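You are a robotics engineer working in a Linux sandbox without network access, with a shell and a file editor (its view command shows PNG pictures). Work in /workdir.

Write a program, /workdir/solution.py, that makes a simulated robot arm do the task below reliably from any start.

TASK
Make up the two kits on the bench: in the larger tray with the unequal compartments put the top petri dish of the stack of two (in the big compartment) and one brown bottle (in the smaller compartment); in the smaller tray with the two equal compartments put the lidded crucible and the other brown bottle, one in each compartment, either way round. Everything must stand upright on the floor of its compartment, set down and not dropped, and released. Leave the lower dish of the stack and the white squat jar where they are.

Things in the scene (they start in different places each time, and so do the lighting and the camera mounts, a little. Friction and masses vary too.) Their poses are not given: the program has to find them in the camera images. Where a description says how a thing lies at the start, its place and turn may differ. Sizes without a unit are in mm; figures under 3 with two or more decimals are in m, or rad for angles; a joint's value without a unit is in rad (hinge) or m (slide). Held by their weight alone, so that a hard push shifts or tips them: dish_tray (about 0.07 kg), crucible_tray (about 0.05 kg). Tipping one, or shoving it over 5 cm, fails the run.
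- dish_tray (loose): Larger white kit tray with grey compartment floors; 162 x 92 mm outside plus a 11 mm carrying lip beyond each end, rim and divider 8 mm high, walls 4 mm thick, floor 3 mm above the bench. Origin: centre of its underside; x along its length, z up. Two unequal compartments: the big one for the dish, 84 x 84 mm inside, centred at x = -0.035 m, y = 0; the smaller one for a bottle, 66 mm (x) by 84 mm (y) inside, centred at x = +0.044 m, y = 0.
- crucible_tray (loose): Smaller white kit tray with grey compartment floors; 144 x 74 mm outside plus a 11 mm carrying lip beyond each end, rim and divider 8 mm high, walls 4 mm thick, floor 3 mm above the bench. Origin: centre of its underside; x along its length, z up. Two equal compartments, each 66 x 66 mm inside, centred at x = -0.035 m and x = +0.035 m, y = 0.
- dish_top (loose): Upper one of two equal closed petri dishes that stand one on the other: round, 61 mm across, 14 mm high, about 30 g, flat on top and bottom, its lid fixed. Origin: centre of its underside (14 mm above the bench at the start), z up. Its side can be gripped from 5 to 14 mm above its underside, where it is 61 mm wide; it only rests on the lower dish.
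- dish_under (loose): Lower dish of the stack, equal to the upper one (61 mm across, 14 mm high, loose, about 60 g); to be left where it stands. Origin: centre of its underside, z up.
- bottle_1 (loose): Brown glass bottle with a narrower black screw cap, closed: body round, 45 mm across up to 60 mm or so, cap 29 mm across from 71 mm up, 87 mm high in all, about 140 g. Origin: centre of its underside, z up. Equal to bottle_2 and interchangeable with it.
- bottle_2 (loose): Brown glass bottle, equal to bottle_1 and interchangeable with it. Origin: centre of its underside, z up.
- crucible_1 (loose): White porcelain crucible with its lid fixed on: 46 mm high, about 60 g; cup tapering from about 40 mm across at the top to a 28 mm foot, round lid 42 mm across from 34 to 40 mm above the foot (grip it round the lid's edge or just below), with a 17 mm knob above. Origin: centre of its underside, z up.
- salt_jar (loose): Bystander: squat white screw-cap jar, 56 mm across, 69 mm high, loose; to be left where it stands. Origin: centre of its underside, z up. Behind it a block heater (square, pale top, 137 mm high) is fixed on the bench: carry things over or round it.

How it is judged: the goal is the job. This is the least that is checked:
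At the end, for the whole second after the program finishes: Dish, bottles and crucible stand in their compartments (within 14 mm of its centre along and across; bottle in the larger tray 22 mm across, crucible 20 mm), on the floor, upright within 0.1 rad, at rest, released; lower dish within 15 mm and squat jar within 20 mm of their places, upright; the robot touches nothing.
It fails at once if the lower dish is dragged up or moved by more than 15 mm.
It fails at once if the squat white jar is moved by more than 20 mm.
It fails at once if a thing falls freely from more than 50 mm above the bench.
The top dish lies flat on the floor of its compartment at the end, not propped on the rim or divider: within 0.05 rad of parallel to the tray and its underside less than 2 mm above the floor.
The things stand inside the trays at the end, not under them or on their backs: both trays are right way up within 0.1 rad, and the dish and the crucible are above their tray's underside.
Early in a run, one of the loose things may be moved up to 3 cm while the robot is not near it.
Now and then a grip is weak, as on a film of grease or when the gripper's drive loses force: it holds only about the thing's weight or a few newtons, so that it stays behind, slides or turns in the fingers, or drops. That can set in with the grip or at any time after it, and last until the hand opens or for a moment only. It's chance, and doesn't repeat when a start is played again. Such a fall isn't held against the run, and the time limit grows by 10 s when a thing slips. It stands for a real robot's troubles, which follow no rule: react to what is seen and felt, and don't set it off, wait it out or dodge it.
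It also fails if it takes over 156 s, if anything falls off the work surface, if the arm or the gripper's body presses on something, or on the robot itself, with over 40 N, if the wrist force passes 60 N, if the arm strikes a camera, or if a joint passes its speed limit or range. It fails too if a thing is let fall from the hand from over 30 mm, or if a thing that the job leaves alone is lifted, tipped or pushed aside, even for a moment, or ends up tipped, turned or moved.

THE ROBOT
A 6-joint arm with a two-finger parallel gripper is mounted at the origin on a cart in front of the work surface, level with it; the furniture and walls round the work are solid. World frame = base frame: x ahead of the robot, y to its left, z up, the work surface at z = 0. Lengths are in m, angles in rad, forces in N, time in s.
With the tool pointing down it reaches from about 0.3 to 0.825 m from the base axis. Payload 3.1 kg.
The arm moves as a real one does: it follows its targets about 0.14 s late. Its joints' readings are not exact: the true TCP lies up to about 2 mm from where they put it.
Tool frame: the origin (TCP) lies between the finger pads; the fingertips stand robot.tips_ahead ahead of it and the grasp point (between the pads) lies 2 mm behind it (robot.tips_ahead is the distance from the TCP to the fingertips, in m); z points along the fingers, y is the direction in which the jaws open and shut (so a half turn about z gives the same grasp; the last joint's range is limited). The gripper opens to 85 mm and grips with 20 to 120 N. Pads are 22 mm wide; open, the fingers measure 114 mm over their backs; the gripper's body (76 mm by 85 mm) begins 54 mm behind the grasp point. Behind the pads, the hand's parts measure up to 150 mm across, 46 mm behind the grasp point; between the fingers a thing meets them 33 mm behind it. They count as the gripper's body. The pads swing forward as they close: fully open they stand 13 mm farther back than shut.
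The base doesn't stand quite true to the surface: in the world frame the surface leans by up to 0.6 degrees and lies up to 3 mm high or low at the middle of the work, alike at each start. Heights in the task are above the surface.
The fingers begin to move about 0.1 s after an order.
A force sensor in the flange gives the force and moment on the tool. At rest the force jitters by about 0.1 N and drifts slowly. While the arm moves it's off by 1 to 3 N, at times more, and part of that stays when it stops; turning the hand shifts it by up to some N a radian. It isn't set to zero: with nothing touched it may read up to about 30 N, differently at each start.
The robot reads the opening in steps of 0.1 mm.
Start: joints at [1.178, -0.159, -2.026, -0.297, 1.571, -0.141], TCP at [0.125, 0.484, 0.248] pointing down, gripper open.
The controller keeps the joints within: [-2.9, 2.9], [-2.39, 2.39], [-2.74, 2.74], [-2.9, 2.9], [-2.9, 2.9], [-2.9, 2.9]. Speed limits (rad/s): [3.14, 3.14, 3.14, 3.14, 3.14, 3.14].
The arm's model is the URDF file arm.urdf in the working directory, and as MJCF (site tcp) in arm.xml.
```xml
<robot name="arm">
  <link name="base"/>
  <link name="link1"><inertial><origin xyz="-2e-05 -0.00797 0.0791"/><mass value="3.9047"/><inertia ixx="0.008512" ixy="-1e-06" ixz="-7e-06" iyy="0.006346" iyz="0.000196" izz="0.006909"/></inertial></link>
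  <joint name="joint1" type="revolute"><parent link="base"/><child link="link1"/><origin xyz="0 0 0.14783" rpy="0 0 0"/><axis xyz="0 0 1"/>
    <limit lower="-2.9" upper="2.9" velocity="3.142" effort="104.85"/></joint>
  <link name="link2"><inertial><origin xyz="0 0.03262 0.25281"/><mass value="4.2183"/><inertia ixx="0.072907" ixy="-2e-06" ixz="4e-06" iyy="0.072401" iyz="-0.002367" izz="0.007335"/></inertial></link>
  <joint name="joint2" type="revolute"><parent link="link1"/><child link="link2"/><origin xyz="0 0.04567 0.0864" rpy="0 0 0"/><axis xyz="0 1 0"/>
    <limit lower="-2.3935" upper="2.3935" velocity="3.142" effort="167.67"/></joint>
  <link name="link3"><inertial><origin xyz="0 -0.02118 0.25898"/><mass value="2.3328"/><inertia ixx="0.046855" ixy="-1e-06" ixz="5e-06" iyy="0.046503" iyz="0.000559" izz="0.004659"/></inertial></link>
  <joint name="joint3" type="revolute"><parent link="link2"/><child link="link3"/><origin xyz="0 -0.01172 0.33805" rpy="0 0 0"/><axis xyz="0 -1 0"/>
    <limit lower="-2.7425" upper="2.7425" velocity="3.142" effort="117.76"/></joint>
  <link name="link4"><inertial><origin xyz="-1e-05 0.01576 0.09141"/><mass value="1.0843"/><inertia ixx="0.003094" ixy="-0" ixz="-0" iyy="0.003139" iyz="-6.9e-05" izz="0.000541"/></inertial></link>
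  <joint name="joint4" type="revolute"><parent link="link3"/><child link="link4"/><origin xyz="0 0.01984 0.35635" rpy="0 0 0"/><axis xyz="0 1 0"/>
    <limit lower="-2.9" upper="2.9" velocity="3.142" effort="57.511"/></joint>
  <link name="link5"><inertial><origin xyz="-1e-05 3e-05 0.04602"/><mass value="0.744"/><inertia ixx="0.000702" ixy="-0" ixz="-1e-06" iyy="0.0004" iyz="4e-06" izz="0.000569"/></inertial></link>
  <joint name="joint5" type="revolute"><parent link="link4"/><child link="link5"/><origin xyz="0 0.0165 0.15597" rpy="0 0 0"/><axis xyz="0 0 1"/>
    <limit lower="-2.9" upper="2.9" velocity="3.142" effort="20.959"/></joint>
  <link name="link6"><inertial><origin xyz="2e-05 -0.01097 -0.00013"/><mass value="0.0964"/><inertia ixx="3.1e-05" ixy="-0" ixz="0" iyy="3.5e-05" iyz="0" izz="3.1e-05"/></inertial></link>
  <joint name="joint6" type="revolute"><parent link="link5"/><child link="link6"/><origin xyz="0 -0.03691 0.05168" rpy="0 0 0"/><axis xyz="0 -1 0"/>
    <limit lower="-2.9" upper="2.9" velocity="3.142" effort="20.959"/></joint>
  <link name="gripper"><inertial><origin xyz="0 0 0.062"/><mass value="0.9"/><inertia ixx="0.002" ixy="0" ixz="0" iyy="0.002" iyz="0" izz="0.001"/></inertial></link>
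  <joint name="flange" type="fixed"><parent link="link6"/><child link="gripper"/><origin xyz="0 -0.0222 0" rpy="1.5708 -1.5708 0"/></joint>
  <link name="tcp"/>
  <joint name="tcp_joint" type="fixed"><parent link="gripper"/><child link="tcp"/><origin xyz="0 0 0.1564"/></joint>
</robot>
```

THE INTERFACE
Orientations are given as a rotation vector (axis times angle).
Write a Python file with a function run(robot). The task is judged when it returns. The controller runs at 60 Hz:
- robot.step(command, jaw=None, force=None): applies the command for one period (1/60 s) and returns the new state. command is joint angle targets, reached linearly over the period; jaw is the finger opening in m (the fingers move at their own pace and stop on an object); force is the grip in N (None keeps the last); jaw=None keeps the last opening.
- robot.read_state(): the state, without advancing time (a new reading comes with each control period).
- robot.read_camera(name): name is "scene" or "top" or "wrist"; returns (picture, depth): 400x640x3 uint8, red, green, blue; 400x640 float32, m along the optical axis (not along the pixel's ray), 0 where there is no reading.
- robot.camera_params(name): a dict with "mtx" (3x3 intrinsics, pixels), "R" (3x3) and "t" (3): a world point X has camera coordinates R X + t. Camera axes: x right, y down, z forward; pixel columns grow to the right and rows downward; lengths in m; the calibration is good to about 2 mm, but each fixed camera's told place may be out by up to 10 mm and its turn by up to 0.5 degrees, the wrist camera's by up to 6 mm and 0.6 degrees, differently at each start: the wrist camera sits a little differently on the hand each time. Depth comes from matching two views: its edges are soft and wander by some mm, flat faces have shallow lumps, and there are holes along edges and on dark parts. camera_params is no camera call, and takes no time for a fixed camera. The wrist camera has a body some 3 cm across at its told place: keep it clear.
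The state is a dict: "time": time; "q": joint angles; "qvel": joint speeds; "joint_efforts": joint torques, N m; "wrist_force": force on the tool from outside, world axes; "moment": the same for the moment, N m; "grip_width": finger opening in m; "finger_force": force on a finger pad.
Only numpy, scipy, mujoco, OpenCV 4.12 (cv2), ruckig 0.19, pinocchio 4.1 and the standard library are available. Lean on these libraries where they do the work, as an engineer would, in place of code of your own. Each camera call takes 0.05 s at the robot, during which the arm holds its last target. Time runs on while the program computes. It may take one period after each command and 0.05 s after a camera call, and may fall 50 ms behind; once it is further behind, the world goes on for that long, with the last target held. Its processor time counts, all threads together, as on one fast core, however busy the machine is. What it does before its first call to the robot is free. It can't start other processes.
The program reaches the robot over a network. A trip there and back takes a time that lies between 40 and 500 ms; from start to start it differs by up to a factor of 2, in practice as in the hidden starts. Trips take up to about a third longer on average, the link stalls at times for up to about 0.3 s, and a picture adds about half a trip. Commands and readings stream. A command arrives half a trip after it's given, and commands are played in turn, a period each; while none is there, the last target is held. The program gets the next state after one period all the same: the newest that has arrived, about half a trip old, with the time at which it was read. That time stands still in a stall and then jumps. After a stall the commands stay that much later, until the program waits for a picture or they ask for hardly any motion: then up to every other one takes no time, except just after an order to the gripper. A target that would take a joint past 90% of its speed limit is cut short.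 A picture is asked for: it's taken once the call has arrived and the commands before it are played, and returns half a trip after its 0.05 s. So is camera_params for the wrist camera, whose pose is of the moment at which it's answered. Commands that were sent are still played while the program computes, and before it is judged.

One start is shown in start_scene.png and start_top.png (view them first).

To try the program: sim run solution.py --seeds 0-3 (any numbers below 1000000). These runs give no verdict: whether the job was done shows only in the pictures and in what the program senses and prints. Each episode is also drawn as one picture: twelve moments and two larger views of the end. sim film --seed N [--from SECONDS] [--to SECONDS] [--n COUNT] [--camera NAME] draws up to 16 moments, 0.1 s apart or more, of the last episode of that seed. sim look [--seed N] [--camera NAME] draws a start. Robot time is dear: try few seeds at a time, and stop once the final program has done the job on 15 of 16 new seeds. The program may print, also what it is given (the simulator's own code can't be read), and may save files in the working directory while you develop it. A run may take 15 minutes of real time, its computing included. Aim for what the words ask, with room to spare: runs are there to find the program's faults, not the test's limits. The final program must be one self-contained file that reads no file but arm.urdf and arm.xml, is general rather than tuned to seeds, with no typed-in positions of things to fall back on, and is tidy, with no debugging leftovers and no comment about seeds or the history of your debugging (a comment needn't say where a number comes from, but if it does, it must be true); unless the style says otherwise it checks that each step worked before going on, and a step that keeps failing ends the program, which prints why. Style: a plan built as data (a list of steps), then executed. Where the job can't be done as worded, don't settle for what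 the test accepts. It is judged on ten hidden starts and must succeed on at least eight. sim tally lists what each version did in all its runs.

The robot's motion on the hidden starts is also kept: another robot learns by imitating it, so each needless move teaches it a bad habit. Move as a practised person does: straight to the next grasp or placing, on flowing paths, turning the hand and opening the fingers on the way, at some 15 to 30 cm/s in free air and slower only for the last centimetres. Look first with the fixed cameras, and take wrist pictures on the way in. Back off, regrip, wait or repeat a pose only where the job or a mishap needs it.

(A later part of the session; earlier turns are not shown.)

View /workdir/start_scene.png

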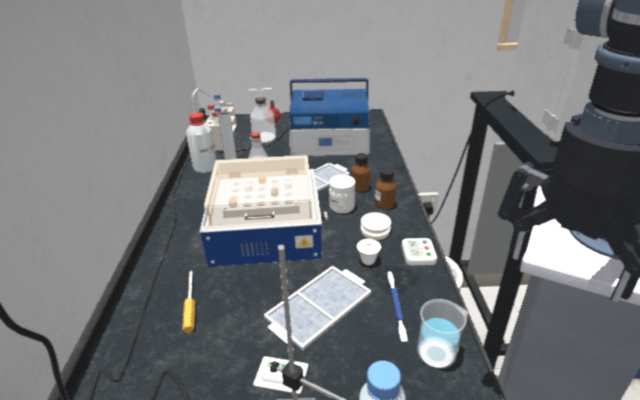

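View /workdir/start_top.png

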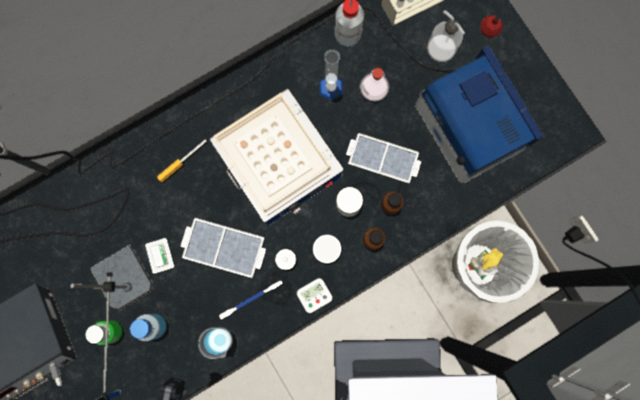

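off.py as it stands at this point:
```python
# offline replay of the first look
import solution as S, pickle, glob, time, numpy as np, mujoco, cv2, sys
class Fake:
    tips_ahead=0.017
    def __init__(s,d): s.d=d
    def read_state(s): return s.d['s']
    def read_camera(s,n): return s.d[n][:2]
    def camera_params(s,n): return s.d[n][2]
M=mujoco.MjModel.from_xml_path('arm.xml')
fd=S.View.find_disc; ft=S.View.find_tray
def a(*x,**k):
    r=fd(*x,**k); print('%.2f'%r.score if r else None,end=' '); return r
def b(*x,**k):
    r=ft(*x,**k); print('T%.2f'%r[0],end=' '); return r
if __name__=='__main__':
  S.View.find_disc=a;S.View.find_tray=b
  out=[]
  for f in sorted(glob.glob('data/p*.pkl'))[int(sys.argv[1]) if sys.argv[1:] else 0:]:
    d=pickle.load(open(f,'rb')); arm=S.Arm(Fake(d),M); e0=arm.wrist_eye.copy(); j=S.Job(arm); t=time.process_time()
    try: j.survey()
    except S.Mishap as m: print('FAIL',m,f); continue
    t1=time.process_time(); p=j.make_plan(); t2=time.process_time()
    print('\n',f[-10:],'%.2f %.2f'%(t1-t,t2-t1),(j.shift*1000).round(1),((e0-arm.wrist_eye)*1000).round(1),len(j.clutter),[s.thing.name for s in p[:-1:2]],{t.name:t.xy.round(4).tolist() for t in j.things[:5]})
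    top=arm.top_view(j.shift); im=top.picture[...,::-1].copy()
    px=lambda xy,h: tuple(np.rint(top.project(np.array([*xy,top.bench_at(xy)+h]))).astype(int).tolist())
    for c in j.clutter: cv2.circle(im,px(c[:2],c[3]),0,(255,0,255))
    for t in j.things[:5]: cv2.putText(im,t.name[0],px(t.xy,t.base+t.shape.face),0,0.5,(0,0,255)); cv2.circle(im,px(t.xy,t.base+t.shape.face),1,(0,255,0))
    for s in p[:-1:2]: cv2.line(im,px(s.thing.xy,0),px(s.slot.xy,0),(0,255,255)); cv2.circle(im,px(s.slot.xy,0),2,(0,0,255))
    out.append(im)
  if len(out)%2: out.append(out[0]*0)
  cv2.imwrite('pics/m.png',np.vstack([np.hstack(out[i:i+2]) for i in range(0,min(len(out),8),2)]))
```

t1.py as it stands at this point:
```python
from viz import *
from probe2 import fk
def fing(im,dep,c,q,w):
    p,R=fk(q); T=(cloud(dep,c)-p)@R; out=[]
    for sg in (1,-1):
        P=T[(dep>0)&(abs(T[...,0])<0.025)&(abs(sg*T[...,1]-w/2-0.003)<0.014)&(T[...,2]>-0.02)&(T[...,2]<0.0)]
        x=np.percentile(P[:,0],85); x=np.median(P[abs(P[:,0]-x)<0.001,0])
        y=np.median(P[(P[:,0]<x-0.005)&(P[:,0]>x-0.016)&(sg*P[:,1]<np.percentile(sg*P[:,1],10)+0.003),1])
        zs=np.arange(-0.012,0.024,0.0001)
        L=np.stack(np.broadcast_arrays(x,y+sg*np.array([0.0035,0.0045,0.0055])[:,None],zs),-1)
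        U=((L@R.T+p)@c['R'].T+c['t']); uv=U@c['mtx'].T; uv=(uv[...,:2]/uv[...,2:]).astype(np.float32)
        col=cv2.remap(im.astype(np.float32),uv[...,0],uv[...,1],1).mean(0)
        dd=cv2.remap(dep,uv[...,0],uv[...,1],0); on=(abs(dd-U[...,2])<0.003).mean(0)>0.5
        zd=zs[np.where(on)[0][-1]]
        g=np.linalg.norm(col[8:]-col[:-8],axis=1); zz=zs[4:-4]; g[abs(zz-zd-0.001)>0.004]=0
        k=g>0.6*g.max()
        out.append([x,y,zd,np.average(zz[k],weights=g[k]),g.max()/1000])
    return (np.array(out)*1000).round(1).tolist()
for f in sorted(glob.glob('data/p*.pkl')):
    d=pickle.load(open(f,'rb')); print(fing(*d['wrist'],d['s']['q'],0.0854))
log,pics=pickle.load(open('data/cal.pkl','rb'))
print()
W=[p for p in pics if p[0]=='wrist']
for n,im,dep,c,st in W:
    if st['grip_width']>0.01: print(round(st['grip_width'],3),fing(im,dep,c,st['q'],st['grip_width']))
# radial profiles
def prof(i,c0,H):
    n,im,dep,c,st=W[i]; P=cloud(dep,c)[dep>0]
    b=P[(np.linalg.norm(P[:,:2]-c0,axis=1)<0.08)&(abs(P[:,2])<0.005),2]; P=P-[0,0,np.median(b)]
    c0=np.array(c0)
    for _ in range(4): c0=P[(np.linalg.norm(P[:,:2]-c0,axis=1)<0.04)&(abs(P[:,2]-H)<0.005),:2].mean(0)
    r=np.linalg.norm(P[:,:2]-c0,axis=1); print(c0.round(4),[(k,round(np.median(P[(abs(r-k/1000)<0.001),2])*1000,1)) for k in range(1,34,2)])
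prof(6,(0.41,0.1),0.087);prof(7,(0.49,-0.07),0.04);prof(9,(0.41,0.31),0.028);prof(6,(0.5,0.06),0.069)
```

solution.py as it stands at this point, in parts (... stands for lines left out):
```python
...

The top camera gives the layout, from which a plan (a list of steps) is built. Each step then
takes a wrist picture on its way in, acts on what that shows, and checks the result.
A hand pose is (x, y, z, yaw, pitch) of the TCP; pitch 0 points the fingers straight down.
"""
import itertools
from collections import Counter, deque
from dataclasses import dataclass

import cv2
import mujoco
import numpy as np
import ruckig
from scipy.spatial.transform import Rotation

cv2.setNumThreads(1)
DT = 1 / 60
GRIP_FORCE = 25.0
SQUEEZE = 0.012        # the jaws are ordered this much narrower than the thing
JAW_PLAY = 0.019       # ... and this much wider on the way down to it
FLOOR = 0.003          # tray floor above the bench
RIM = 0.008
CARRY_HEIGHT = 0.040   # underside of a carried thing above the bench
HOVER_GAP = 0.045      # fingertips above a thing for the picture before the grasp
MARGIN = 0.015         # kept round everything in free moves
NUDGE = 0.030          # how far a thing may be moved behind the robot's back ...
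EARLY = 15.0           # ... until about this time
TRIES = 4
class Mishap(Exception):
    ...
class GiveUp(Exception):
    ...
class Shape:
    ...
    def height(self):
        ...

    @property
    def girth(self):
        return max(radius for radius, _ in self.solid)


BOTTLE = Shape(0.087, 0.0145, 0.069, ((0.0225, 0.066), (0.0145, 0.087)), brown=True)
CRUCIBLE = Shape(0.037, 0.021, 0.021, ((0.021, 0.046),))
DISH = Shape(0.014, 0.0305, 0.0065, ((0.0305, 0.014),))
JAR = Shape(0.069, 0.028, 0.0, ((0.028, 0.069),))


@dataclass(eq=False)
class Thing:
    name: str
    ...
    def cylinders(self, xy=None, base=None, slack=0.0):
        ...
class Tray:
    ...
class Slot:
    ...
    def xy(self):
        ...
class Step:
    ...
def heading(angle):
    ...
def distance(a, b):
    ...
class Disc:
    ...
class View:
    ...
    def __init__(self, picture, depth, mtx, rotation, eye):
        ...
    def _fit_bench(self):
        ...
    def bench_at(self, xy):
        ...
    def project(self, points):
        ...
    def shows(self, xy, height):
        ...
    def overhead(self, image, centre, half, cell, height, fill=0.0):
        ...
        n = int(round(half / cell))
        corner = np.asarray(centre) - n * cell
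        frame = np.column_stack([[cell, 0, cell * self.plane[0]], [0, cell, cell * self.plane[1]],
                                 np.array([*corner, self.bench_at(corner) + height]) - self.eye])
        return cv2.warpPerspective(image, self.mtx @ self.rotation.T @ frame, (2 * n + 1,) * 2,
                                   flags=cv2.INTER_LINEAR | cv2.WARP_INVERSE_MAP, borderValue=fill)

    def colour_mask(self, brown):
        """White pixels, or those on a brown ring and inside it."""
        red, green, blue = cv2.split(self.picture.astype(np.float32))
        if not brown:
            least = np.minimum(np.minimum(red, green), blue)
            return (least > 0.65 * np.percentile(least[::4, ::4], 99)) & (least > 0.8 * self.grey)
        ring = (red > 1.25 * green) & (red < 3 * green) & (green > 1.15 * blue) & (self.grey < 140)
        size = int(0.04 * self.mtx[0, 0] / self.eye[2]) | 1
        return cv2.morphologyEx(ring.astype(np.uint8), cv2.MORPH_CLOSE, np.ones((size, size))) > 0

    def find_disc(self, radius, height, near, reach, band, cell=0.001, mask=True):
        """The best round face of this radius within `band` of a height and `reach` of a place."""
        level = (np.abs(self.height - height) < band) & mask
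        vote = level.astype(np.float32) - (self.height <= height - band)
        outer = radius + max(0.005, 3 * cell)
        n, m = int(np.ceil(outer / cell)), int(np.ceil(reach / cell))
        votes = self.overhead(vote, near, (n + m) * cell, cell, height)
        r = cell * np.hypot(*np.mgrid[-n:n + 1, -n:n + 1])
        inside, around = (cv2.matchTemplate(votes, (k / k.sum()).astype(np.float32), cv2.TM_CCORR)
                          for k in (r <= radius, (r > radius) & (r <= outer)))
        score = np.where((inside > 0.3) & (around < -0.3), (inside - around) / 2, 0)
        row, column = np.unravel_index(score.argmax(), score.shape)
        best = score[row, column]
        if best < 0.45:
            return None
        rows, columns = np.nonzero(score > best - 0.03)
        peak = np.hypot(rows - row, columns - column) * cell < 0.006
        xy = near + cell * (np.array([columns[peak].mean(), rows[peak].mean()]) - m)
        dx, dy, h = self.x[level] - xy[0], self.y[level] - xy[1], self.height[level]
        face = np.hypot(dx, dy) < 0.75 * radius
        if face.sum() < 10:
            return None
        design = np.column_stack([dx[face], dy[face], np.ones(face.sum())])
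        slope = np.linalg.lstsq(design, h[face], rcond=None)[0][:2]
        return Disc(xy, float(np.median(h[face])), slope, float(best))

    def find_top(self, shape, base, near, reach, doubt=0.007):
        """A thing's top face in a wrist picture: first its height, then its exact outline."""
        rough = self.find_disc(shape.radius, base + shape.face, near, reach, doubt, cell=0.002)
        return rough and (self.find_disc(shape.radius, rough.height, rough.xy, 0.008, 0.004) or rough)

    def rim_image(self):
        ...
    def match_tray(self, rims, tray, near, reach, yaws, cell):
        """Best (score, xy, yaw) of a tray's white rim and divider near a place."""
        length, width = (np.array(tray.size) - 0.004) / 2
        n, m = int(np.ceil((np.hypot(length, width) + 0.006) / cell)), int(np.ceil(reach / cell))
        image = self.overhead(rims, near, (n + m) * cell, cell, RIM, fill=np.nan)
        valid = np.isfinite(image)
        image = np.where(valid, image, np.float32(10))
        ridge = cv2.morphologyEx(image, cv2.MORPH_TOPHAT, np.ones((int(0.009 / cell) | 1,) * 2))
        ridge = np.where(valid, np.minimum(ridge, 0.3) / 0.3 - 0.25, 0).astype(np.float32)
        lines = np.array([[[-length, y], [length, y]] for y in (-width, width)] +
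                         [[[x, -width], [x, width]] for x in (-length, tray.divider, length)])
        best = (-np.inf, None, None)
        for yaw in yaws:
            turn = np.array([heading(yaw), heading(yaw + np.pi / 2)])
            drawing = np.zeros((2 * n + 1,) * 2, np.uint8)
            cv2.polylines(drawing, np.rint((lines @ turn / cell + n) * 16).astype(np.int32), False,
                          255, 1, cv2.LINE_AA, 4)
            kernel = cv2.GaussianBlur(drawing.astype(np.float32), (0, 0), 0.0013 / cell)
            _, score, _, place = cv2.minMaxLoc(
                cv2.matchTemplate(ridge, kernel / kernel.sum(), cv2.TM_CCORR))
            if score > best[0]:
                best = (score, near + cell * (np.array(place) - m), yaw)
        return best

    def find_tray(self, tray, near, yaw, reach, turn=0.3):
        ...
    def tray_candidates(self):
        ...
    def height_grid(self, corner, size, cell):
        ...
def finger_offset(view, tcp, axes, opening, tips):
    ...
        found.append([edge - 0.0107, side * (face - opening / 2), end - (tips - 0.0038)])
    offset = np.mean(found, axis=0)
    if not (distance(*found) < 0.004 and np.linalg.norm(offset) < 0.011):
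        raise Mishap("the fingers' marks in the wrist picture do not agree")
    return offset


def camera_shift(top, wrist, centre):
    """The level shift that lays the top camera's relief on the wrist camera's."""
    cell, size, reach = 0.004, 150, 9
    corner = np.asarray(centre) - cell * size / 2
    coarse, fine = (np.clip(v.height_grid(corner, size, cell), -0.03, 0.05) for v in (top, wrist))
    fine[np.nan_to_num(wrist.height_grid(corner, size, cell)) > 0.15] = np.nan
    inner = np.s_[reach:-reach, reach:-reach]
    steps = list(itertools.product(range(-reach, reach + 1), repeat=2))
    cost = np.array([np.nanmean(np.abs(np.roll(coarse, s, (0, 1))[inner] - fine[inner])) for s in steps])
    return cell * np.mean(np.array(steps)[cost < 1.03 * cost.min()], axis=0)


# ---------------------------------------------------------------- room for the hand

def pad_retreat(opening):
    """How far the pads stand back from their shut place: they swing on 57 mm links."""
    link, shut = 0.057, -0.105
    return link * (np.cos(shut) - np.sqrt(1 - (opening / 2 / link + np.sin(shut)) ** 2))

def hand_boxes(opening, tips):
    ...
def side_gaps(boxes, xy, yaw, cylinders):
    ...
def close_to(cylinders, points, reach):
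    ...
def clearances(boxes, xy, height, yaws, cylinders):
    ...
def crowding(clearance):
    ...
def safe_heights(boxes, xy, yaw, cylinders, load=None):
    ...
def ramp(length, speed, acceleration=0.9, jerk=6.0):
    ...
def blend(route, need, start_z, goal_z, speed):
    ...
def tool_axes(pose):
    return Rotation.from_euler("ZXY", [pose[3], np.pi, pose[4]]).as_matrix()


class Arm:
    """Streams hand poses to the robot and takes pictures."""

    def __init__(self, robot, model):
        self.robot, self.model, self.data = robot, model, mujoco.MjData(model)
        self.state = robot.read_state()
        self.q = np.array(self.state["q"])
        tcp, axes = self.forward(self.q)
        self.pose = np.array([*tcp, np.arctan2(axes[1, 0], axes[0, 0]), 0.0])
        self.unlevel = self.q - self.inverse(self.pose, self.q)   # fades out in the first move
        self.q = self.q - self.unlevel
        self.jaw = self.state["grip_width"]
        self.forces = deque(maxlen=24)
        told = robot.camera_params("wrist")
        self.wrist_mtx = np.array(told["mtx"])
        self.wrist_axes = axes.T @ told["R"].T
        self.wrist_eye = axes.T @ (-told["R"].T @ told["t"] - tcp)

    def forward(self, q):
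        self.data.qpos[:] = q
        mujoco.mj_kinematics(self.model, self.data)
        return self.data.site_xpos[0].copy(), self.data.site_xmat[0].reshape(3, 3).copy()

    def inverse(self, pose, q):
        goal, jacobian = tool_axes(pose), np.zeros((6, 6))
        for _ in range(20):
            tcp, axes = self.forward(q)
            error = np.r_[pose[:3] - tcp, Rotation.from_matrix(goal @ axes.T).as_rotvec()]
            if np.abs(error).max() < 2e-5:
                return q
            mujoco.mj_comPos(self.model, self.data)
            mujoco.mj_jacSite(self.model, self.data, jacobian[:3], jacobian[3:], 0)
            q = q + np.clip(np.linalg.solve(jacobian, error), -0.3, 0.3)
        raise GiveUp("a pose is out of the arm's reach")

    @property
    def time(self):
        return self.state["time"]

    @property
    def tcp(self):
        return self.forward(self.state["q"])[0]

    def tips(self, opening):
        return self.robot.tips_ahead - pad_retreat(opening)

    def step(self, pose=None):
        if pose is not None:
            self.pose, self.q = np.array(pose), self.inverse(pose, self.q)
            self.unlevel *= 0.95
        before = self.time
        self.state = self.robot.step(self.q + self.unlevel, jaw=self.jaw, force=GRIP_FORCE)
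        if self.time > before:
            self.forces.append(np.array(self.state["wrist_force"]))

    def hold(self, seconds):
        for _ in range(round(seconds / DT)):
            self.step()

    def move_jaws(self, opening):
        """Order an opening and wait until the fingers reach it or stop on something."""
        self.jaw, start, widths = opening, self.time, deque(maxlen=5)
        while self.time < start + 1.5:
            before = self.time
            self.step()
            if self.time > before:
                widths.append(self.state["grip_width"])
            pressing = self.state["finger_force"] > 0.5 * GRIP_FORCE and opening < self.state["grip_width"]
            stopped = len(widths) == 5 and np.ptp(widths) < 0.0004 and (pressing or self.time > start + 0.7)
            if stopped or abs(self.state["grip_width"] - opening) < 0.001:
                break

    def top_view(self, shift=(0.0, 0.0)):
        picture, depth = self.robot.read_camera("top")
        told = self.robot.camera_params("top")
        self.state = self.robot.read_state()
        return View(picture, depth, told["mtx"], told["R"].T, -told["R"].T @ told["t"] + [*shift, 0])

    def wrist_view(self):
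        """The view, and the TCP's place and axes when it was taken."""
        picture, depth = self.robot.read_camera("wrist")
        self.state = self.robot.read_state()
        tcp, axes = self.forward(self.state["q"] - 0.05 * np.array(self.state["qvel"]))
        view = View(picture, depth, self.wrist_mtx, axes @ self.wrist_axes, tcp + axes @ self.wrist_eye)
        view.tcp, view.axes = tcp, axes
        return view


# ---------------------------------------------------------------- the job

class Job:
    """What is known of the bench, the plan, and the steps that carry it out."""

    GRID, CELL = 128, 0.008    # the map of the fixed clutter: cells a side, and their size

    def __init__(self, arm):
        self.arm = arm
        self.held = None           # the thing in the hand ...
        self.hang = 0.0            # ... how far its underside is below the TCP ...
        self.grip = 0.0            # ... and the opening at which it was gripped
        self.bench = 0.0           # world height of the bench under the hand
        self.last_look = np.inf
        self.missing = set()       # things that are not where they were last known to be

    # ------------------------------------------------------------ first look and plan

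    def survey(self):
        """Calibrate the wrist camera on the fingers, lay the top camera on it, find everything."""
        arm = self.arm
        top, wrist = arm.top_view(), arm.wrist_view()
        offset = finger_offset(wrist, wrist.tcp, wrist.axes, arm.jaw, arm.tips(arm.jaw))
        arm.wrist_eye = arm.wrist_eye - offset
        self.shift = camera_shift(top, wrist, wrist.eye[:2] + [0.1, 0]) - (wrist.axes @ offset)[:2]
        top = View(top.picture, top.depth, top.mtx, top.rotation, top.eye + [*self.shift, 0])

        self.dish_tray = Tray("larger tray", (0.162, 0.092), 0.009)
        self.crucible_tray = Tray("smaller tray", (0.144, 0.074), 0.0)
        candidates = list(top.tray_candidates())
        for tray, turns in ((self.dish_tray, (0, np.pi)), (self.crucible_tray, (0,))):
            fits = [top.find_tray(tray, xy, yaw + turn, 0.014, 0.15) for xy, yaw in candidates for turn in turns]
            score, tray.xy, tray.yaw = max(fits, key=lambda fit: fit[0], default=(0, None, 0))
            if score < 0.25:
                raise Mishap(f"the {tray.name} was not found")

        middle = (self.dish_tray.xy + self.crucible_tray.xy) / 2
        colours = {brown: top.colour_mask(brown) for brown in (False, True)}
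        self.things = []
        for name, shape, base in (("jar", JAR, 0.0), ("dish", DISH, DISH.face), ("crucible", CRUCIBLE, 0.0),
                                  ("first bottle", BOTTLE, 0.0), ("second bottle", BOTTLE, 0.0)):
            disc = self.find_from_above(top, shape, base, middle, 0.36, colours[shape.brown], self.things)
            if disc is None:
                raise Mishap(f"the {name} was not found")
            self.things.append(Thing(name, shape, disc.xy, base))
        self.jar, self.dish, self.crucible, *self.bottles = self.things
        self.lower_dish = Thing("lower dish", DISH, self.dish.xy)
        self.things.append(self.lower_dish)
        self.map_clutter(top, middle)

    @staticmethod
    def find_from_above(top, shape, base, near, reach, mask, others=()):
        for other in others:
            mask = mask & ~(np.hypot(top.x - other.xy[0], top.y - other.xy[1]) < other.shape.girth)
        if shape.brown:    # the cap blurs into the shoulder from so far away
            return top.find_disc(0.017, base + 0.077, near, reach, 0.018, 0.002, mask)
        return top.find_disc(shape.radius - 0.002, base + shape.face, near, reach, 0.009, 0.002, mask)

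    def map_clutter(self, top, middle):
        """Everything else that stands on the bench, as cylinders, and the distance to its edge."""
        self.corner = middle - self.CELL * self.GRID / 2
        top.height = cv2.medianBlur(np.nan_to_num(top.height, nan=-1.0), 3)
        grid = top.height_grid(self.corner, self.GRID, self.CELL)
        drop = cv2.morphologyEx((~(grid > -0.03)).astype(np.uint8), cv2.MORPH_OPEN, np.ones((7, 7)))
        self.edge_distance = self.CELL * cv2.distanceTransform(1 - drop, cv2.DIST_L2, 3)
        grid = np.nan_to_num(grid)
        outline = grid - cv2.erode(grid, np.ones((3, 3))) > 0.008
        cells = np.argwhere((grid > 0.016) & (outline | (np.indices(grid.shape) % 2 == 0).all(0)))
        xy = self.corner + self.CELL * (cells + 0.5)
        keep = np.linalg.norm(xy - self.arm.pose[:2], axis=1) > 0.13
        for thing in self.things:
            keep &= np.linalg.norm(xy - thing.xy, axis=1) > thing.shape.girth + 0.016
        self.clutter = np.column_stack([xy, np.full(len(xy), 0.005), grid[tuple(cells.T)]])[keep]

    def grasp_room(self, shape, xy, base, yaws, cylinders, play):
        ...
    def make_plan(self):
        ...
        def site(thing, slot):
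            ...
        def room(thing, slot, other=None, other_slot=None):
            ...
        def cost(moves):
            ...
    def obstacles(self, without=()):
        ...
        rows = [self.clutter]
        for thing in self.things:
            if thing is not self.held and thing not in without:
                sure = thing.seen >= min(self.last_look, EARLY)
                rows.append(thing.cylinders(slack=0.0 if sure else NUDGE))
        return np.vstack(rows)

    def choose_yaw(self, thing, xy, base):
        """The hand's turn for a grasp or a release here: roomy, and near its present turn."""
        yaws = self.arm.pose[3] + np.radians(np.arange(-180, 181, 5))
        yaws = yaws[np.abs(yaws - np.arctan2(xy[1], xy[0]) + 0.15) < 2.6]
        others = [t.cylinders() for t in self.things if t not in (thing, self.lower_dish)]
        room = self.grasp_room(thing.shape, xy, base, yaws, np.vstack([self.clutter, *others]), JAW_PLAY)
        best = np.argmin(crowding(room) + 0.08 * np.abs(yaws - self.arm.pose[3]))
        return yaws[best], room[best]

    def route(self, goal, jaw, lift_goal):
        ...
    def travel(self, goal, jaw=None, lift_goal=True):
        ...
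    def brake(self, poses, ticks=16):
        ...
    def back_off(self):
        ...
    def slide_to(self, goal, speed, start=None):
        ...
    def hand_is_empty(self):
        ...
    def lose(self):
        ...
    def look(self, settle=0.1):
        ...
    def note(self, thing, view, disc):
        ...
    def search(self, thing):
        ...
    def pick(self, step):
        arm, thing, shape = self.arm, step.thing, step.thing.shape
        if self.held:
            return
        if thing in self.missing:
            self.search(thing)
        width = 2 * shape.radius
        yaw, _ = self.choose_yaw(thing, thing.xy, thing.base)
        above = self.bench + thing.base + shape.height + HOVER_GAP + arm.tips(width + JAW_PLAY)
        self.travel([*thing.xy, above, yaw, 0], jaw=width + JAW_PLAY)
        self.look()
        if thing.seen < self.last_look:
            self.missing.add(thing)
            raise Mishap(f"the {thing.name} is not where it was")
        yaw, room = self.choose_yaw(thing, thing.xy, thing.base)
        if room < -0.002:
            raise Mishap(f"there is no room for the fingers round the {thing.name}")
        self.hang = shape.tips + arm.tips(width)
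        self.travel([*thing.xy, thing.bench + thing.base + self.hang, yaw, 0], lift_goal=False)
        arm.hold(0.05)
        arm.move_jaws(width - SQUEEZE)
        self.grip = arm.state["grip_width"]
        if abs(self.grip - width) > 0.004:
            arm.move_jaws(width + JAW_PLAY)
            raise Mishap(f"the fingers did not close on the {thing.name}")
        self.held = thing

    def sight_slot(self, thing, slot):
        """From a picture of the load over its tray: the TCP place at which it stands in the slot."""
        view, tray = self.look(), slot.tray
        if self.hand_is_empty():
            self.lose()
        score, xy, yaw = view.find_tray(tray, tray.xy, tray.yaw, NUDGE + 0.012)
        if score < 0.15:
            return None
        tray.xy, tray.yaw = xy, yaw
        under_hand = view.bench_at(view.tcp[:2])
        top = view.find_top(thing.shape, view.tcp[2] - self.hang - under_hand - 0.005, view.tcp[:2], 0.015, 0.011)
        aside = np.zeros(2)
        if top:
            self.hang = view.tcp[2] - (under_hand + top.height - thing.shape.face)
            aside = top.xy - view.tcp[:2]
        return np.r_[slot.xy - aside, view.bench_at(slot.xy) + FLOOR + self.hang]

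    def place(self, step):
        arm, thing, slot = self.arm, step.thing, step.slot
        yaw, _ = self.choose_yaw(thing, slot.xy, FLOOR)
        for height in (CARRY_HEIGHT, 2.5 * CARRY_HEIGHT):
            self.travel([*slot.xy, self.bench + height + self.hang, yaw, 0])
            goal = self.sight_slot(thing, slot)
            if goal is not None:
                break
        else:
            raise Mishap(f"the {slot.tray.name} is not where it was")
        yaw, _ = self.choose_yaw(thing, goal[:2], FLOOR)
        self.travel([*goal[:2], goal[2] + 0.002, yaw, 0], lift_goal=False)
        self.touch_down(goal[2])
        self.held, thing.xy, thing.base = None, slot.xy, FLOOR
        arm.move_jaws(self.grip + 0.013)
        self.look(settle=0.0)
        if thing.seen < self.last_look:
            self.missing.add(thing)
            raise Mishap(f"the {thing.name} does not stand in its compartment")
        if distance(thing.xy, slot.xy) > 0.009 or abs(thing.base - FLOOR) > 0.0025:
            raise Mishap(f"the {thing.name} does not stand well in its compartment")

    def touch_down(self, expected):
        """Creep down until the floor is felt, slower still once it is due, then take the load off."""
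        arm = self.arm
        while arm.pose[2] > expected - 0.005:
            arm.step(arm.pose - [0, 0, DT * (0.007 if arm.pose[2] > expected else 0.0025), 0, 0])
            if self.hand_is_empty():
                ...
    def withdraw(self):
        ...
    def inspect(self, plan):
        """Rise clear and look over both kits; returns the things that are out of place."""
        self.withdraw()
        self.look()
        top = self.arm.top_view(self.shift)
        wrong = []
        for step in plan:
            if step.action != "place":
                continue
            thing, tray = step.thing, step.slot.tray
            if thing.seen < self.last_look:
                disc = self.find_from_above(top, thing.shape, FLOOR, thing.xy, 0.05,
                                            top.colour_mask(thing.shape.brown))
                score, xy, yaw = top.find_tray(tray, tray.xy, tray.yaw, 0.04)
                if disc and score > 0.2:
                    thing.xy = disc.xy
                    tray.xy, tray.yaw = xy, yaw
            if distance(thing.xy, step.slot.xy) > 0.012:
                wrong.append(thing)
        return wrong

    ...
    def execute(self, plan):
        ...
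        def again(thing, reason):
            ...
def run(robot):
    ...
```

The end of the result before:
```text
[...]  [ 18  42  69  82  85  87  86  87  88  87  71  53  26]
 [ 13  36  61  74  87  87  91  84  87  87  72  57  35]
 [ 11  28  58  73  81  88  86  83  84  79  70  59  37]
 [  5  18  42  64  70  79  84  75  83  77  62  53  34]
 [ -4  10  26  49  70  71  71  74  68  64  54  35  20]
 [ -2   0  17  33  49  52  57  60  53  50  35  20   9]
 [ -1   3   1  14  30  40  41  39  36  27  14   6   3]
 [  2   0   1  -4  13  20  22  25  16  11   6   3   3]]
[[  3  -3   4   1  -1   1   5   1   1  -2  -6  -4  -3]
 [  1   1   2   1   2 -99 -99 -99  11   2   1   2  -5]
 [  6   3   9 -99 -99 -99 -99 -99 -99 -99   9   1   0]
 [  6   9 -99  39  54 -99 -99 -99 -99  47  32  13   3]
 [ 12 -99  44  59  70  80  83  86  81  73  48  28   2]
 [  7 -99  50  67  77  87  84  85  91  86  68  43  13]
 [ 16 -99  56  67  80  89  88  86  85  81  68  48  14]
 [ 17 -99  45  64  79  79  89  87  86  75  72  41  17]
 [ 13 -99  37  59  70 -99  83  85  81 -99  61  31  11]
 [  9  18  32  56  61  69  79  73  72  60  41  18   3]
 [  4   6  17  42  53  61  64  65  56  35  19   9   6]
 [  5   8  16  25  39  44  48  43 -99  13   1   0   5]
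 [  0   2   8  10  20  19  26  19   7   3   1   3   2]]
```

```bash
cd /workdir; python - <<'E'
s=open('solution.py').read()
a=s.index("    def find_disc(self"); b=s.index("    def find_top(")
s=s[:a]+'''    def match_disc(self, vote, radius, height, near, reach, cell):
        """Best (score, xy) of a disc of +1 votes ringed by -1 votes, on a level above the bench."""
        outer = radius + max(0.005, 3 * cell)
        n, m = int(np.ceil(outer / cell)), int(np.ceil(reach / cell))
        votes = self.overhead(vote, near, (n + m) * cell, cell, height)
        r = cell * np.hypot(*np.mgrid[-n:n + 1, -n:n + 1])
        inside, around = (cv2.matchTemplate(votes, (k / k.sum()).astype(np.float32), cv2.TM_CCORR)
                          for k in (r <= radius, (r > radius) & (r <= outer)))
        score = np.where((inside > 0.3) & (around < -0.2), (inside - around) / 2, 0)
        row, column = np.unravel_index(score.argmax(), score.shape)
        rows, columns = np.nonzero(score > score.max() - 0.03)
        peak = np.hypot(rows - row, columns - column) * cell < 0.006
        return float(score.max()), near + cell * (np.array([columns[peak].mean(), rows[peak].mean()]) - m)

    def face_at(self, xy, radius, pixels, score):
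        """The Disc that these pixels form round a place, if the match was good enough."""
        dx, dy, h = self.x[pixels] - xy[0], self.y[pixels] - xy[1], self.height[pixels]
        face = np.hypot(dx, dy) < 0.75 * radius
        if score < 0.45 or face.sum() < 10:
            return None
        design = np.column_stack([dx[face], dy[face], np.ones(face.sum())])
        slope = np.linalg.lstsq(design, h[face], rcond=None)[0][:2]
        return Disc(xy, float(np.median(h[face])), slope, score)

    def find_disc(self, radius, height, near, reach, band, cell=0.001, mask=True):
        """The best round face of this radius within `band` of a height and `reach` of a place."""
        level = (np.abs(self.height - height) < band) & mask
        vote = level.astype(np.float32) - (self.height <= height - band)
        score, xy = self.match_disc(vote, radius, height, near, reach, cell)
        return self.face_at(xy, radius, level, score)

    def find_from_afar(self, shape, base, near, reach, others=()):
        """A standing thing in a top picture, where depth is too soft to go without colour."""
        mask = self.colour_mask(shape.brown)
        for other in others:
            mask = mask & ~(np.hypot(self.x - other.xy[0], self.y - other.xy[1]) < other.shape.girth + 0.004)
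        if not shape.brown:
            return self.find_disc(shape.radius - 0.002, base + shape.face, near, reach, 0.009, 0.002, mask)
        mask = mask & ~(self.height < 0.012)
        score, xy = self.match_disc(2 * mask.astype(np.float32) - 1, shape.girth, base + 0.045, near, reach, 0.002)
        disc = self.face_at(xy, shape.radius, mask, score)
        return disc if disc and disc.height > 0.065 else None

'''+s[b:]
s=s.replace('''    def colour_mask(self, brown):
        """White pixels, or those on a brown ring and inside it."""
''','''    @cache
    def colour_mask(self, brown):
        """White pixels, or those on a brown ring and inside it."""
''').replace("from dataclasses import dataclass\n","from dataclasses import dataclass\nfrom functools import cache\n")
s=s.replace('''        ridge = cv2.morphologyEx(image, cv2.MORPH_TOPHAT, np.ones((int(0.009 / cell) | 1,) * 2))
        ridge = np.where(valid, np.minimum(ridge, 0.3) / 0.3 - 0.25, 0).astype(np.float32)
''','''        brush = cv2.getStructuringElement(cv2.MORPH_ELLIPSE, (int(0.009 / cell) | 1,) * 2)
        thin = np.minimum(cv2.morphologyEx(image, cv2.MORPH_TOPHAT, brush) / 0.2, 1)
        border = np.minimum((image - cv2.erode(image, brush)) / 0.9, 1)
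        ridge = np.where(valid, (thin + border) / 2 - 0.3, 0).astype(np.float32)
''')
a=s.index("    @staticmethod\n    def find_from_above"); b=s.index("    def map_clutter")
s=s[:a]+s[b:]
s=s.replace("        colours = {brown: top.colour_mask(brown) for brown in (False, True)}\n","")
s=s.replace("self.find_from_above(top, shape, base, middle, 0.36, colours[shape.brown], self.things)","top.find_from_afar(shape, base, middle, 0.36, self.things)")
s=s.replace('''self.find_from_above(top, thing.shape, FLOOR, thing.xy, 0.05,
                                            top.colour_mask(thing.shape.brown))''','top.find_from_afar(thing.shape, FLOOR, thing.xy, 0.04)')
open('solution.py','w').write(s)
s=open('off.py').read().replace("fd=S.View.find_disc","fd=S.View.find_from_afar").replace("S.View.find_disc=a","S.View.find_from_afar=a")
open('off.py','w').write(s)
E
export OMP_NUM_THREADS=1 OPENBLAS_NUM_THREADS=1; python off.py
python - <<'E'
from off import *
log,pics=pickle.load(open('data/cal.pkl','rb'))
d=pickle.load(open(sorted(glob.glob('data/p*.pkl'))[3],'rb')); F=Fake(d); arm=S.Arm(F,M); j=S.Job(arm); j.survey()
print({t.name:(t.xy*1000).round(1) for t in j.things+[j.dish_tray,j.crucible_tray]},j.dish_tray.yaw,j.crucible_tray.yaw)
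for n,im,dep,c,st in pics:
    if n!='wrist': continue
    F.d={'s':st,'wrist':(im,dep,c)}; t=time.process_time(); v=arm.wrist_view(); o=['%.3f'%(time.process_time()-t),'bench %.1f'%(v.bench_at(v.tcp[:2])*1000)]
    for th in j.things[:5]:
        if v.shows(th.xy,th.base+th.shape.face):
            r=v.find_top(th.shape,th.base,th.xy,0.042); o.append(f'{th.name[:3]} '+(f'{((r.xy-th.xy)*1000).round(1)} h{r.height*1000:.1f} s{r.score:.2f} t{np.linalg.norm(r.slope):.2f}' if r else '-'))
    o.append('%.3f'%(time.process_time()-t))
    for tr in (j.dish_tray,j.crucible_tray):
        if v.shows(tr.xy,0):
            s,xy,y=v.find_tray(tr,tr.xy,tr.yaw,0.042); o.append(f'{tr.name[:3]} {s:.2f} {((xy-tr.xy)*1000).round(1)} {y-tr.yaw:.3f}')
    print(*o,'%.3f'%(time.process_time()-t))
E
```

View /workdir/pics/m.png

```text
T0.12 T0.12 T0.42 T0.33 T-0.07 T-0.07 T0.44 T0.14 T-0.08 0.74 0.83 0.80 0.85 0.66 
 009402.pkl 0.22 0.02 [ 12.8 -26.2] [-2.6 -3.1 -2. ] 1919 ['crucible', 'second bottle', 'dish', 'first bottle'] {'jar': [0.4597, 0.2404], 'dish': [0.5119, 0.1738], 'crucible': [0.5069, -0.0182], 'first bottle': [0.4219, 0.1728], 'second bottle': [0.5685, 0.0834]}
T0.11 T0.12 T0.41 T0.33 T-0.04 T-0.04 T0.43 T0.13 T-0.04 0.78 0.72 0.80 0.86 0.73 
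 492940.pkl 0.21 0.02 [ 8.5 -4.1] [-0.4  1.2 -2.4] 1983 ['crucible', 'second bottle', 'dish', 'first bottle'] {'jar': [0.3942, 0.1203], 'dish': [0.4956, 0.1865], 'crucible': [0.5262, 0.1043], 'first bottle': [0.4292, 0.0403], 'second bottle': [0.5232, 0.0303]}
T0.35 T0.44 T0.13 T0.14 T-0.12 T-0.12 T-0.04 T-0.04 T0.16 T0.46 T-0.10 T-0.05 0.74 0.79 0.81 0.83 0.62 
 654668.pkl 0.25 0.02 [  3.1 -17.1] [-5.1  1.4 -0.1] 2026 ['dish', 'second bottle', 'crucible', 'first bottle'] {'jar': [0.5461, 0.1309], 'dish': [0.4041, 0.1349], 'crucible': [0.4517, 0.0273], 'first bottle': [0.4364, 0.2146], 'second bottle': [0.5231, -0.0896]}
T0.35 T0.44 T0.12 T0.11 T-0.07 T-0.07 T0.15 T0.44 T-0.06 0.76 0.87 0.65 0.80 0.73 
 914482.pkl 0.21 0.02 [ -1.4 -13.4] [-3.8  3.  -2.5] 2041 ['dish', 'first bottle', 'crucible', 'second bottle'] {'jar': [0.4942, 0.0517], 'dish': [0.4142, 0.3037], 'crucible': [0.4902, -0.0793], 'first bottle': [0.4122, 0.0947], 'second bottle': [0.4626, 0.1683]}
T0.04 T0.04 T0.29 T0.23 T-0.02 T-0.03 T0.29 T0.06 T-0.02 0.75 0.81 0.79 0.83 0.79 
 812038.pkl 0.21 0.02 [  7.  -12.4] [3.2 2.3 2.7] 2017 ['first bottle', 'dish', 'second bottle', 'crucible'] {'jar': [0.5206, 0.1473], 'dish': [0.4617, -0.0188], 'crucible': [0.447, 0.2075], 'first bottle': [0.439, 0.1315], 'second bottle': [0.414, 0.2875]}
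T0.26 T0.32 T0.07 T0.08 T0.07 T0.35 0.73 0.68 0.77 0.81 0.76 
 702687.pkl 0.17 0.02 [ 12.4 -16. ] [0.3 1.  4.2] 2040 ['crucible', 'dish', 'second bottle', 'first bottle'] {'jar': [0.4819, 0.1585], 'dish': [0.4863, -0.0092], 'crucible': [0.4473, 0.2858], 'first bottle': [0.3993, 0.1408], 'second bottle': [0.4633, 0.0798]}
{'jar': array([494.2,  51.7]), 'dish': array([414.2, 303.7]), 'crucible': array([490.2, -79.3]), 'first bottle': array([412.2,  94.7]), 'second bottle': array([462.6, 168.3]), 'lower dish': array([414.2, 303.7]), 'larger tray': array([622.5,  16.4]), 'smaller tray': array([507.9, 462.9])} 0.6582209823912684 1.157064789744423
0.003 bench -1.8 0.003 0.003
0.002 bench -2.3 jar [-4.8 21.2] h69.2 s0.86 t0.01 dis [-6.2  7.4] h28.6 s0.50 t0.01 fir [-2.7 14.4] h87.1 s0.68 t0.03 sec [-5.7 13.2] h87.0 s0.81 t0.03 0.016 lar 0.36 [-5. 15.] 0.015 0.038
0.003 bench -2.5 jar [-4.4 19.1] h69.2 s0.62 t0.03 dis [-5.7  7. ] h28.6 s0.92 t0.01 cru [-2.2 13.6] h38.2 s0.87 t0.08 fir [-2.7 12. ] h87.2 s0.77 t0.02 sec [ 3.5 23.5] h87.2 s0.75 t0.03 0.023 lar 0.19 [-3. 12.] 0.015 0.045
0.003 bench -2.5 jar [-3.4 18.6] h69.3 s0.88 t0.00 dis [-5.   6.5] h28.6 s0.93 t0.00 cru [-1.5 13. ] h38.0 s0.88 t0.06 fir [-2.9 11.9] h87.1 s0.77 t0.01 sec [ 3.5 23.2] h87.0 s0.80 t0.02 0.023 lar 0.14 [-3. 12.] 0.015 0.045
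0.003 bench -2.8 jar - dis [-5.2  7.2] h28.6 s0.91 t0.00 fir [-1.5 12. ] h87.2 s0.83 t0.02 sec [ 4.2 23.6] h87.1 s0.80 t0.02 0.015 0.015
0.003 bench -2.0 jar [-5.3 19. ] h69.2 s0.88 t0.02 dis - cru [-4.3 13.9] h38.2 s0.84 t0.12 fir [-3.6 12.2] h87.0 s0.78 t0.02 sec [ 2.7 23. ] h87.2 s0.78 t0.05 0.020 lar 0.37 [-4. 11.] 0.000 0.041
0.003 bench -2.0 jar [-4.9 19.9] h69.2 s0.90 t0.01 cru [-3.4 14.2] h38.3 s0.67 t0.07 fir [-4.2 12.2] h87.2 s0.86 t0.02 sec [ 1.8 23.4] h87.1 s0.85 t0.02 0.020 0.020
0.002 bench -2.3 cru [-1.  11.5] h38.2 s0.83 t0.04 0.007 lar 0.54 [-4. 11.] 0.015 0.028
0.003 bench -2.2 dis [-3.  10.5] h28.6 s0.88 t0.00 0.007 sma 0.56 [-6. 10.] 0.015 0.026
0.003 bench -2.1 dis [-5.   9.7] h28.7 s0.92 t0.01 0.007 sma 0.39 [-8. 11.] 0.015 0.027
0.003 bench -1.6 0.003 0.003
0.003 bench -1.6 0.003 0.003
0.002 bench -1.7 0.003 0.003
0.003 bench -1.5 0.003 0.003
```

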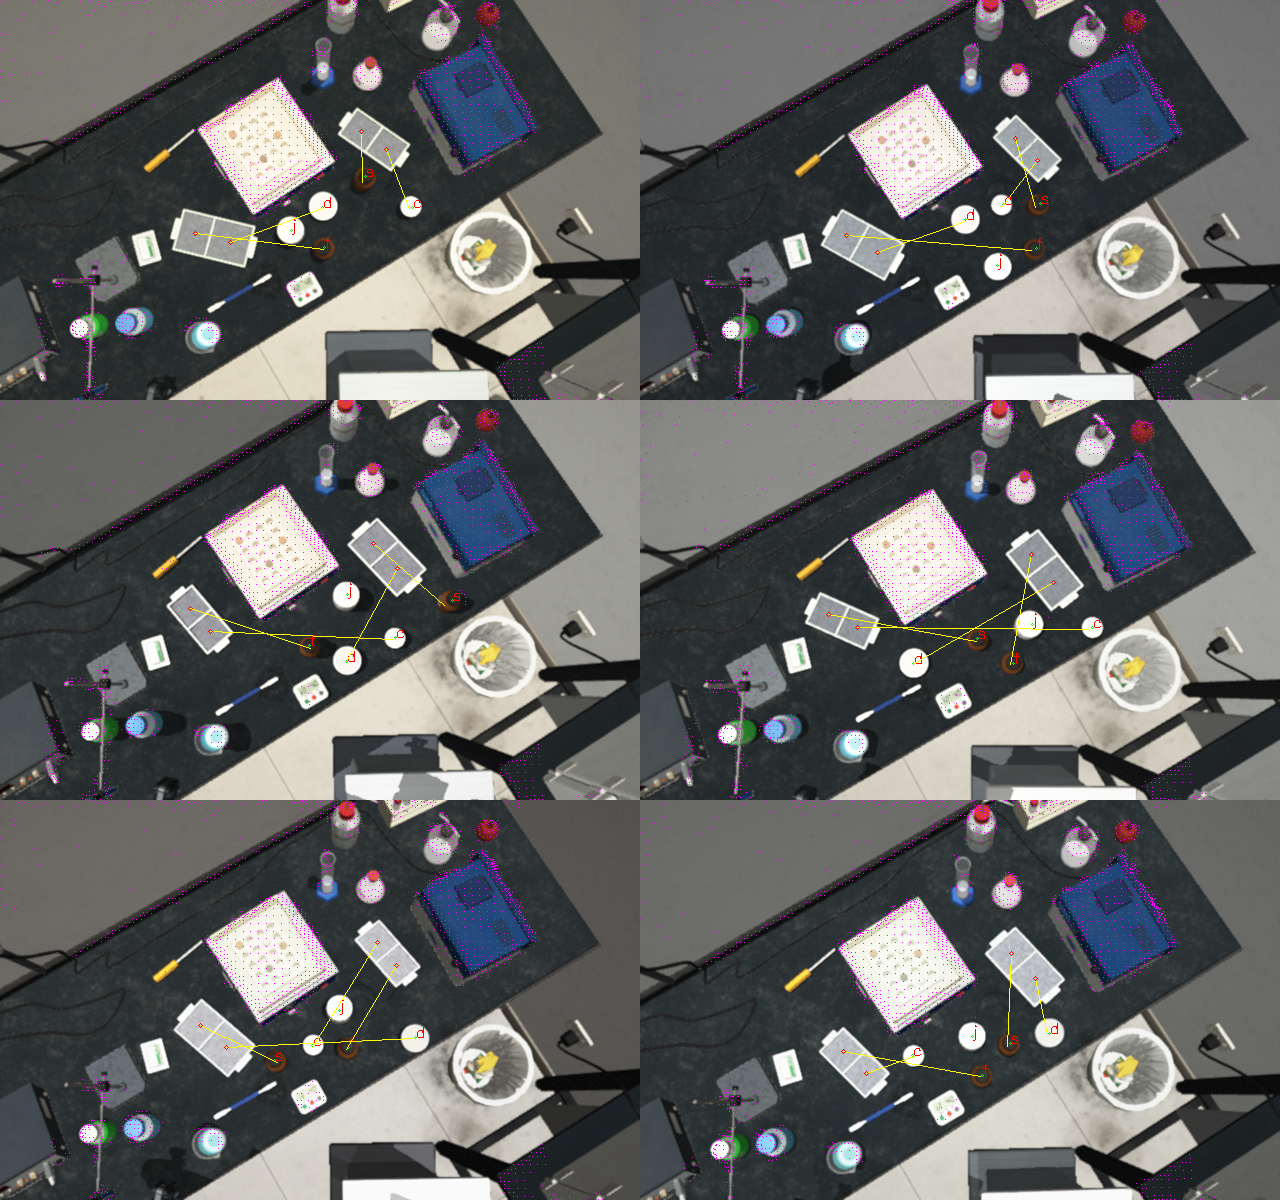

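```bash
cd /workdir; python - <<'E'
s=open('solution.py').read()
a=s.index("def camera_shift("); b=s.index("# ---------------------------------------------------------------- room for")
s=s[:a]+'''def camera_shift(top, wrist):
    """The level shift that lays the bench as the top camera sees it on the wrist camera's view."""
    cell, half, reach = 0.002, 0.3, 0.036

    def marks(view, half):
        flat = np.where(np.abs(view.height) < 0.02, np.log(view.grey + np.float32(20)), np.float32(np.nan))
        image = view.overhead(flat, wrist.eye[:2], half, cell, 0.003, fill=np.nan)
        valid = np.isfinite(image).astype(np.float32)
        image = np.nan_to_num(image)
        around = cv2.blur(image, (15, 15)) / (cv2.blur(valid, (15, 15)) + 1e-3)
        return cv2.GaussianBlur(valid * (image - around), (0, 0), 1.0)

    match = cv2.matchTemplate(marks(top, half + reach), marks(wrist, half), cv2.TM_CCORR)
    return reach - cell * np.array(cv2.minMaxLoc(match)[3])


'''+s[b:]
s=s.replace("camera_shift(top, wrist, wrist.eye[:2] + [0.1, 0])","camera_shift(top, wrist)")
s=s.replace("if score < 0.25:","if score < 0.17:").replace("CRUCIBLE = Shape(0.037","CRUCIBLE = Shape(0.038").replace("DISH = Shape(0.014,","DISH = Shape(0.0143,")
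open('solution.py','w').write(s)
E
python off.py | grep pkl | cut -c1-60
cat > dev.py <<'E'
import sys, pickle, time, numpy as np
sys.path.insert(0,'/workdir')
import solution as S
np.set_printoptions(precision=1,suppress=True,linewidth=200)
class Rec:
    def __init__(s,r): s.r=r; s.tips_ahead=r.tips_ahead; s.log=[]; s.pics=[]; s.job=None; s.ev=[]
    def read_state(s): return s.r.read_state()
    def camera_params(s,n): return s.r.camera_params(n)
    def read_camera(s,n): return s.r.read_camera(n)
    def step(s,q,**k):
        st=s.r.step(q,**k); s.log.append((s.job.arm.pose,k['jaw'],st)); return st
def wrap(cls,name,after):
    f=getattr(cls,name)
    def g(self,*a,**k):
        r=f(self,*a,**k); after(self,r,*a,**k); return r
    setattr(cls,name,g)
def run(robot):
    R=Rec(robot); mm=lambda x:(np.array(x)*1000).round(1)
    def P(*a): R.ev.append((len(R.log),R.job.arm.time,' '.join(map(str,a)))); print('%.1f'%R.job.arm.time,*a)
    wrap(S.Job,'__init__',lambda j,r,*a:setattr(R,'job',j))
    keep=lambda a,v,*x:R.pics.append((a.time,v.picture,v.depth,v.mtx,v.rotation,v.eye,getattr(v,'tcp',None),getattr(v,'axes',None),a.state))
    wrap(S.Arm,'wrist_view',keep); wrap(S.Arm,'top_view',keep)
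    wrap(S.Job,'make_plan',lambda j,r:P('plan',[s.thing.name for s in r if s.action=='pick'],'shift',mm(j.shift),'eye',mm(j.arm.wrist_eye)))
    note=S.Job.note
    def n(j,t,v,d):
        if d and S.distance(d.xy,t.xy)>0.005: P('  moved',t.name,mm(d.xy-t.xy),'%.2f'%d.score)
        note(j,t,v,d)
    S.Job.note=n
    wrap(S.Job,'pick',lambda j,r,s:P('picked',s.thing.name,'w',mm(j.grip),'F %.0f'%j.arm.state['finger_force'],'base',mm(s.thing.base),'bench',mm(s.thing.bench),'hang',mm(j.hang)))
    info={}
    wrap(S.View,'find_tray',lambda v,r,t,near,*a:info.update(tray='%.2f %s'%(r[0],mm(r[1]-near))))
    wrap(S.View,'find_top',lambda v,r,*a:info.update(top=r and '%.2f %s tilt %.2f'%(r.score,mm(r.xy-v.tcp[:2]),np.linalg.norm(r.slope))))
    wrap(S.Job,'choose_yaw',lambda j,r,*a:info.update(room=info.get('room',[])[-3:]+[round(float(r[1])*1000)]))
    wrap(S.Job,'sight_slot',lambda j,r,*a:info.update(sight='tray %s held %s hang %s'%(info['tray'],info['top'],mm(j.hang))))
    wrap(S.Job,'touch_down',lambda j,r,e:info.update(td='touch %s over %s'%(mm(j.arm.tcp[2]-e),mm(R.log[-2][0][2]-j.arm.tcp[2]))))
    wrap(S.Job,'place',lambda j,r,s:P('placed',info['sight'],info['td'],'off',mm(s.thing.xy-s.slot.xy),'base',mm(s.thing.base),'room',info['room'][1::2]))
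    try: S.run(R)
    finally:
        tag='%d'%(time.time_ns()//1000%10**9); print('log',tag)
        pickle.dump((R.log,R.pics,R.ev),open(f'/workdir/data/r{tag}.pkl','wb'))
E
sim run dev.py --seeds 0-1
```

```text
 009402.pkl 0.29 0.02 [  7.7 -10.2] [-2.6 -3.1 -2. ] 1911 ['
 492940.pkl 0.19 0.02 [0.9 8.7] [-0.4  1.2 -2.4] 1974 ['cruc
 654668.pkl 0.24 0.02 [-6.1 -2.7] [-5.1  1.4 -0.1] 2015 ['di
 914482.pkl 0.19 0.02 [-6.   0.4] [-3.8  3.  -2.5] 2037 ['di
 812038.pkl 0.20 0.02 [ 1.  -2.4] [3.2 2.3 2.7] 2011 ['first
 702687.pkl 0.15 0.02 [ 9. -4.] [0.3 1.  4.2] 2035 ['crucibl
seed 0: ran (36.47 s, 0.38 s of it while the program computed)
  peaks (forces smoothed over 0.04 s; joint_speed as a share of its limit): {'wrist_N': 7.27, 'joint_speed': 0.37}
  printed:
    0.5 plan ['dish', 'first bottle', 'crucible', 'second bottle'] shift [-5.9  0.3] eye [  81.1   -8.8 -123.6]
    4.0 picked dish w 59.1 F 27 base 14.3 bench -1.8 hang 18.3
    4.7 s: the hand met something; trying again
    4.7 picked dish w 59.1 F 27 base 14.3 bench -1.8 hang 18.3
    7.3   moved jar [3.9 3.4] 0.74
    9.2 placed tray 0.44 [-1.  0.] held 0.78 [ 0.3 -2.2] tilt 0.01 hang 19.3 touch 1.1 over -1.8 off [ 0.5 -0.5] base 3.0 room [24, 22]
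    11.1   moved second bottle [ 6.5 10.5] 0.87
    12.4 picked first bottle w 27.9 F 28 base 0.2 bench -2.9 hang 85.7
    16.5 placed tray 0.41 [2. 0.] held None hang 85.7 touch 2.8 over -3.1 off [1.2 0.8] base 3.1 room [27, 50]
    18.4   moved crucible [-5.  -1.7] 0.86
    19.7 picked crucible w 38.9 F 25 base 0.3 bench -2.3 hang 36.3
    25.2 placed tray 0.44 [-2. -1.] held 0.70 [-1.   3.5] tilt 0.04 hang 35.8 touch -0.6 over -1.3 off [0.8 0.4] base 3.1 room [29, 27]
    28.8 picked second bottle w 27.9 F 27 base 0.1 bench -2.6 hang 85.7
    33.7 placed tray 0.31 [ 1. -1.] held None hang 85.7 touch -0.5 over -1.5 off [0. 3.] base 3.0 room [21, 28]
    35.0 s: both kits are made up
    log 116024235
seed 1: ran (38.42 s, 0.24 s of it while the program computed)
  peaks (forces smoothed over 0.04 s; joint_speed as a share of its limit): {'wrist_N': 5.96, 'joint_speed': 0.61}
  printed:
    0.4 plan ['crucible', 'second bottle', 'dish', 'first bottle'] shift [  7.7 -10.2] eye [  80.1   -2.8 -124.3]
    4.9 picked crucible w 38.7 F 25 base 0.1 bench -0.9 hang 36.3
    6.4   moved second bottle [ 1. -5.] 0.88
    8.8 placed tray 0.39 [-1. -3.] held 0.68 [-0.2  0.5] tilt 0.02 hang 37.9 touch -0.9 over -1.4 off [0.7 0.3] base 2.9 room [45, 22]
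    11.4 picked second bottle w 27.8 F 27 base -0.2 bench -1.4 hang 85.7
    15.1 placed tray 0.31 [1. 0.] held None hang 85.7 touch 0.6 over -1.8 off [-0.3  0.3] base 2.7 room [28, 23]
    18.7 picked dish w 59.3 F 27 base 14.2 bench -2.4 hang 18.3
    24.6 s: the tray's floor was not felt; trying again
    24.6 picked dish w 59.3 F 13 base 14.2 bench -2.4 hang 17.5
    28.8 s: the tray's floor was not felt; trying again
    28.8 picked dish w 59.3 F 13 base 14.2 bench -2.4 hang 17.5
    32.9 s: the tray's floor was not felt; trying again
    32.9 picked dish w 59.3 F 13 base 14.2 bench -2.4 hang 17.5
    37.0 s: stopped: the tray's floor was not felt (try 4 of 4)
    log 121365818
seed 0 drawn, picture: /workdir/pics/film_9_0.png
seed 1 drawn, picture: /workdir/pics/film_9_1.png
2 run
```

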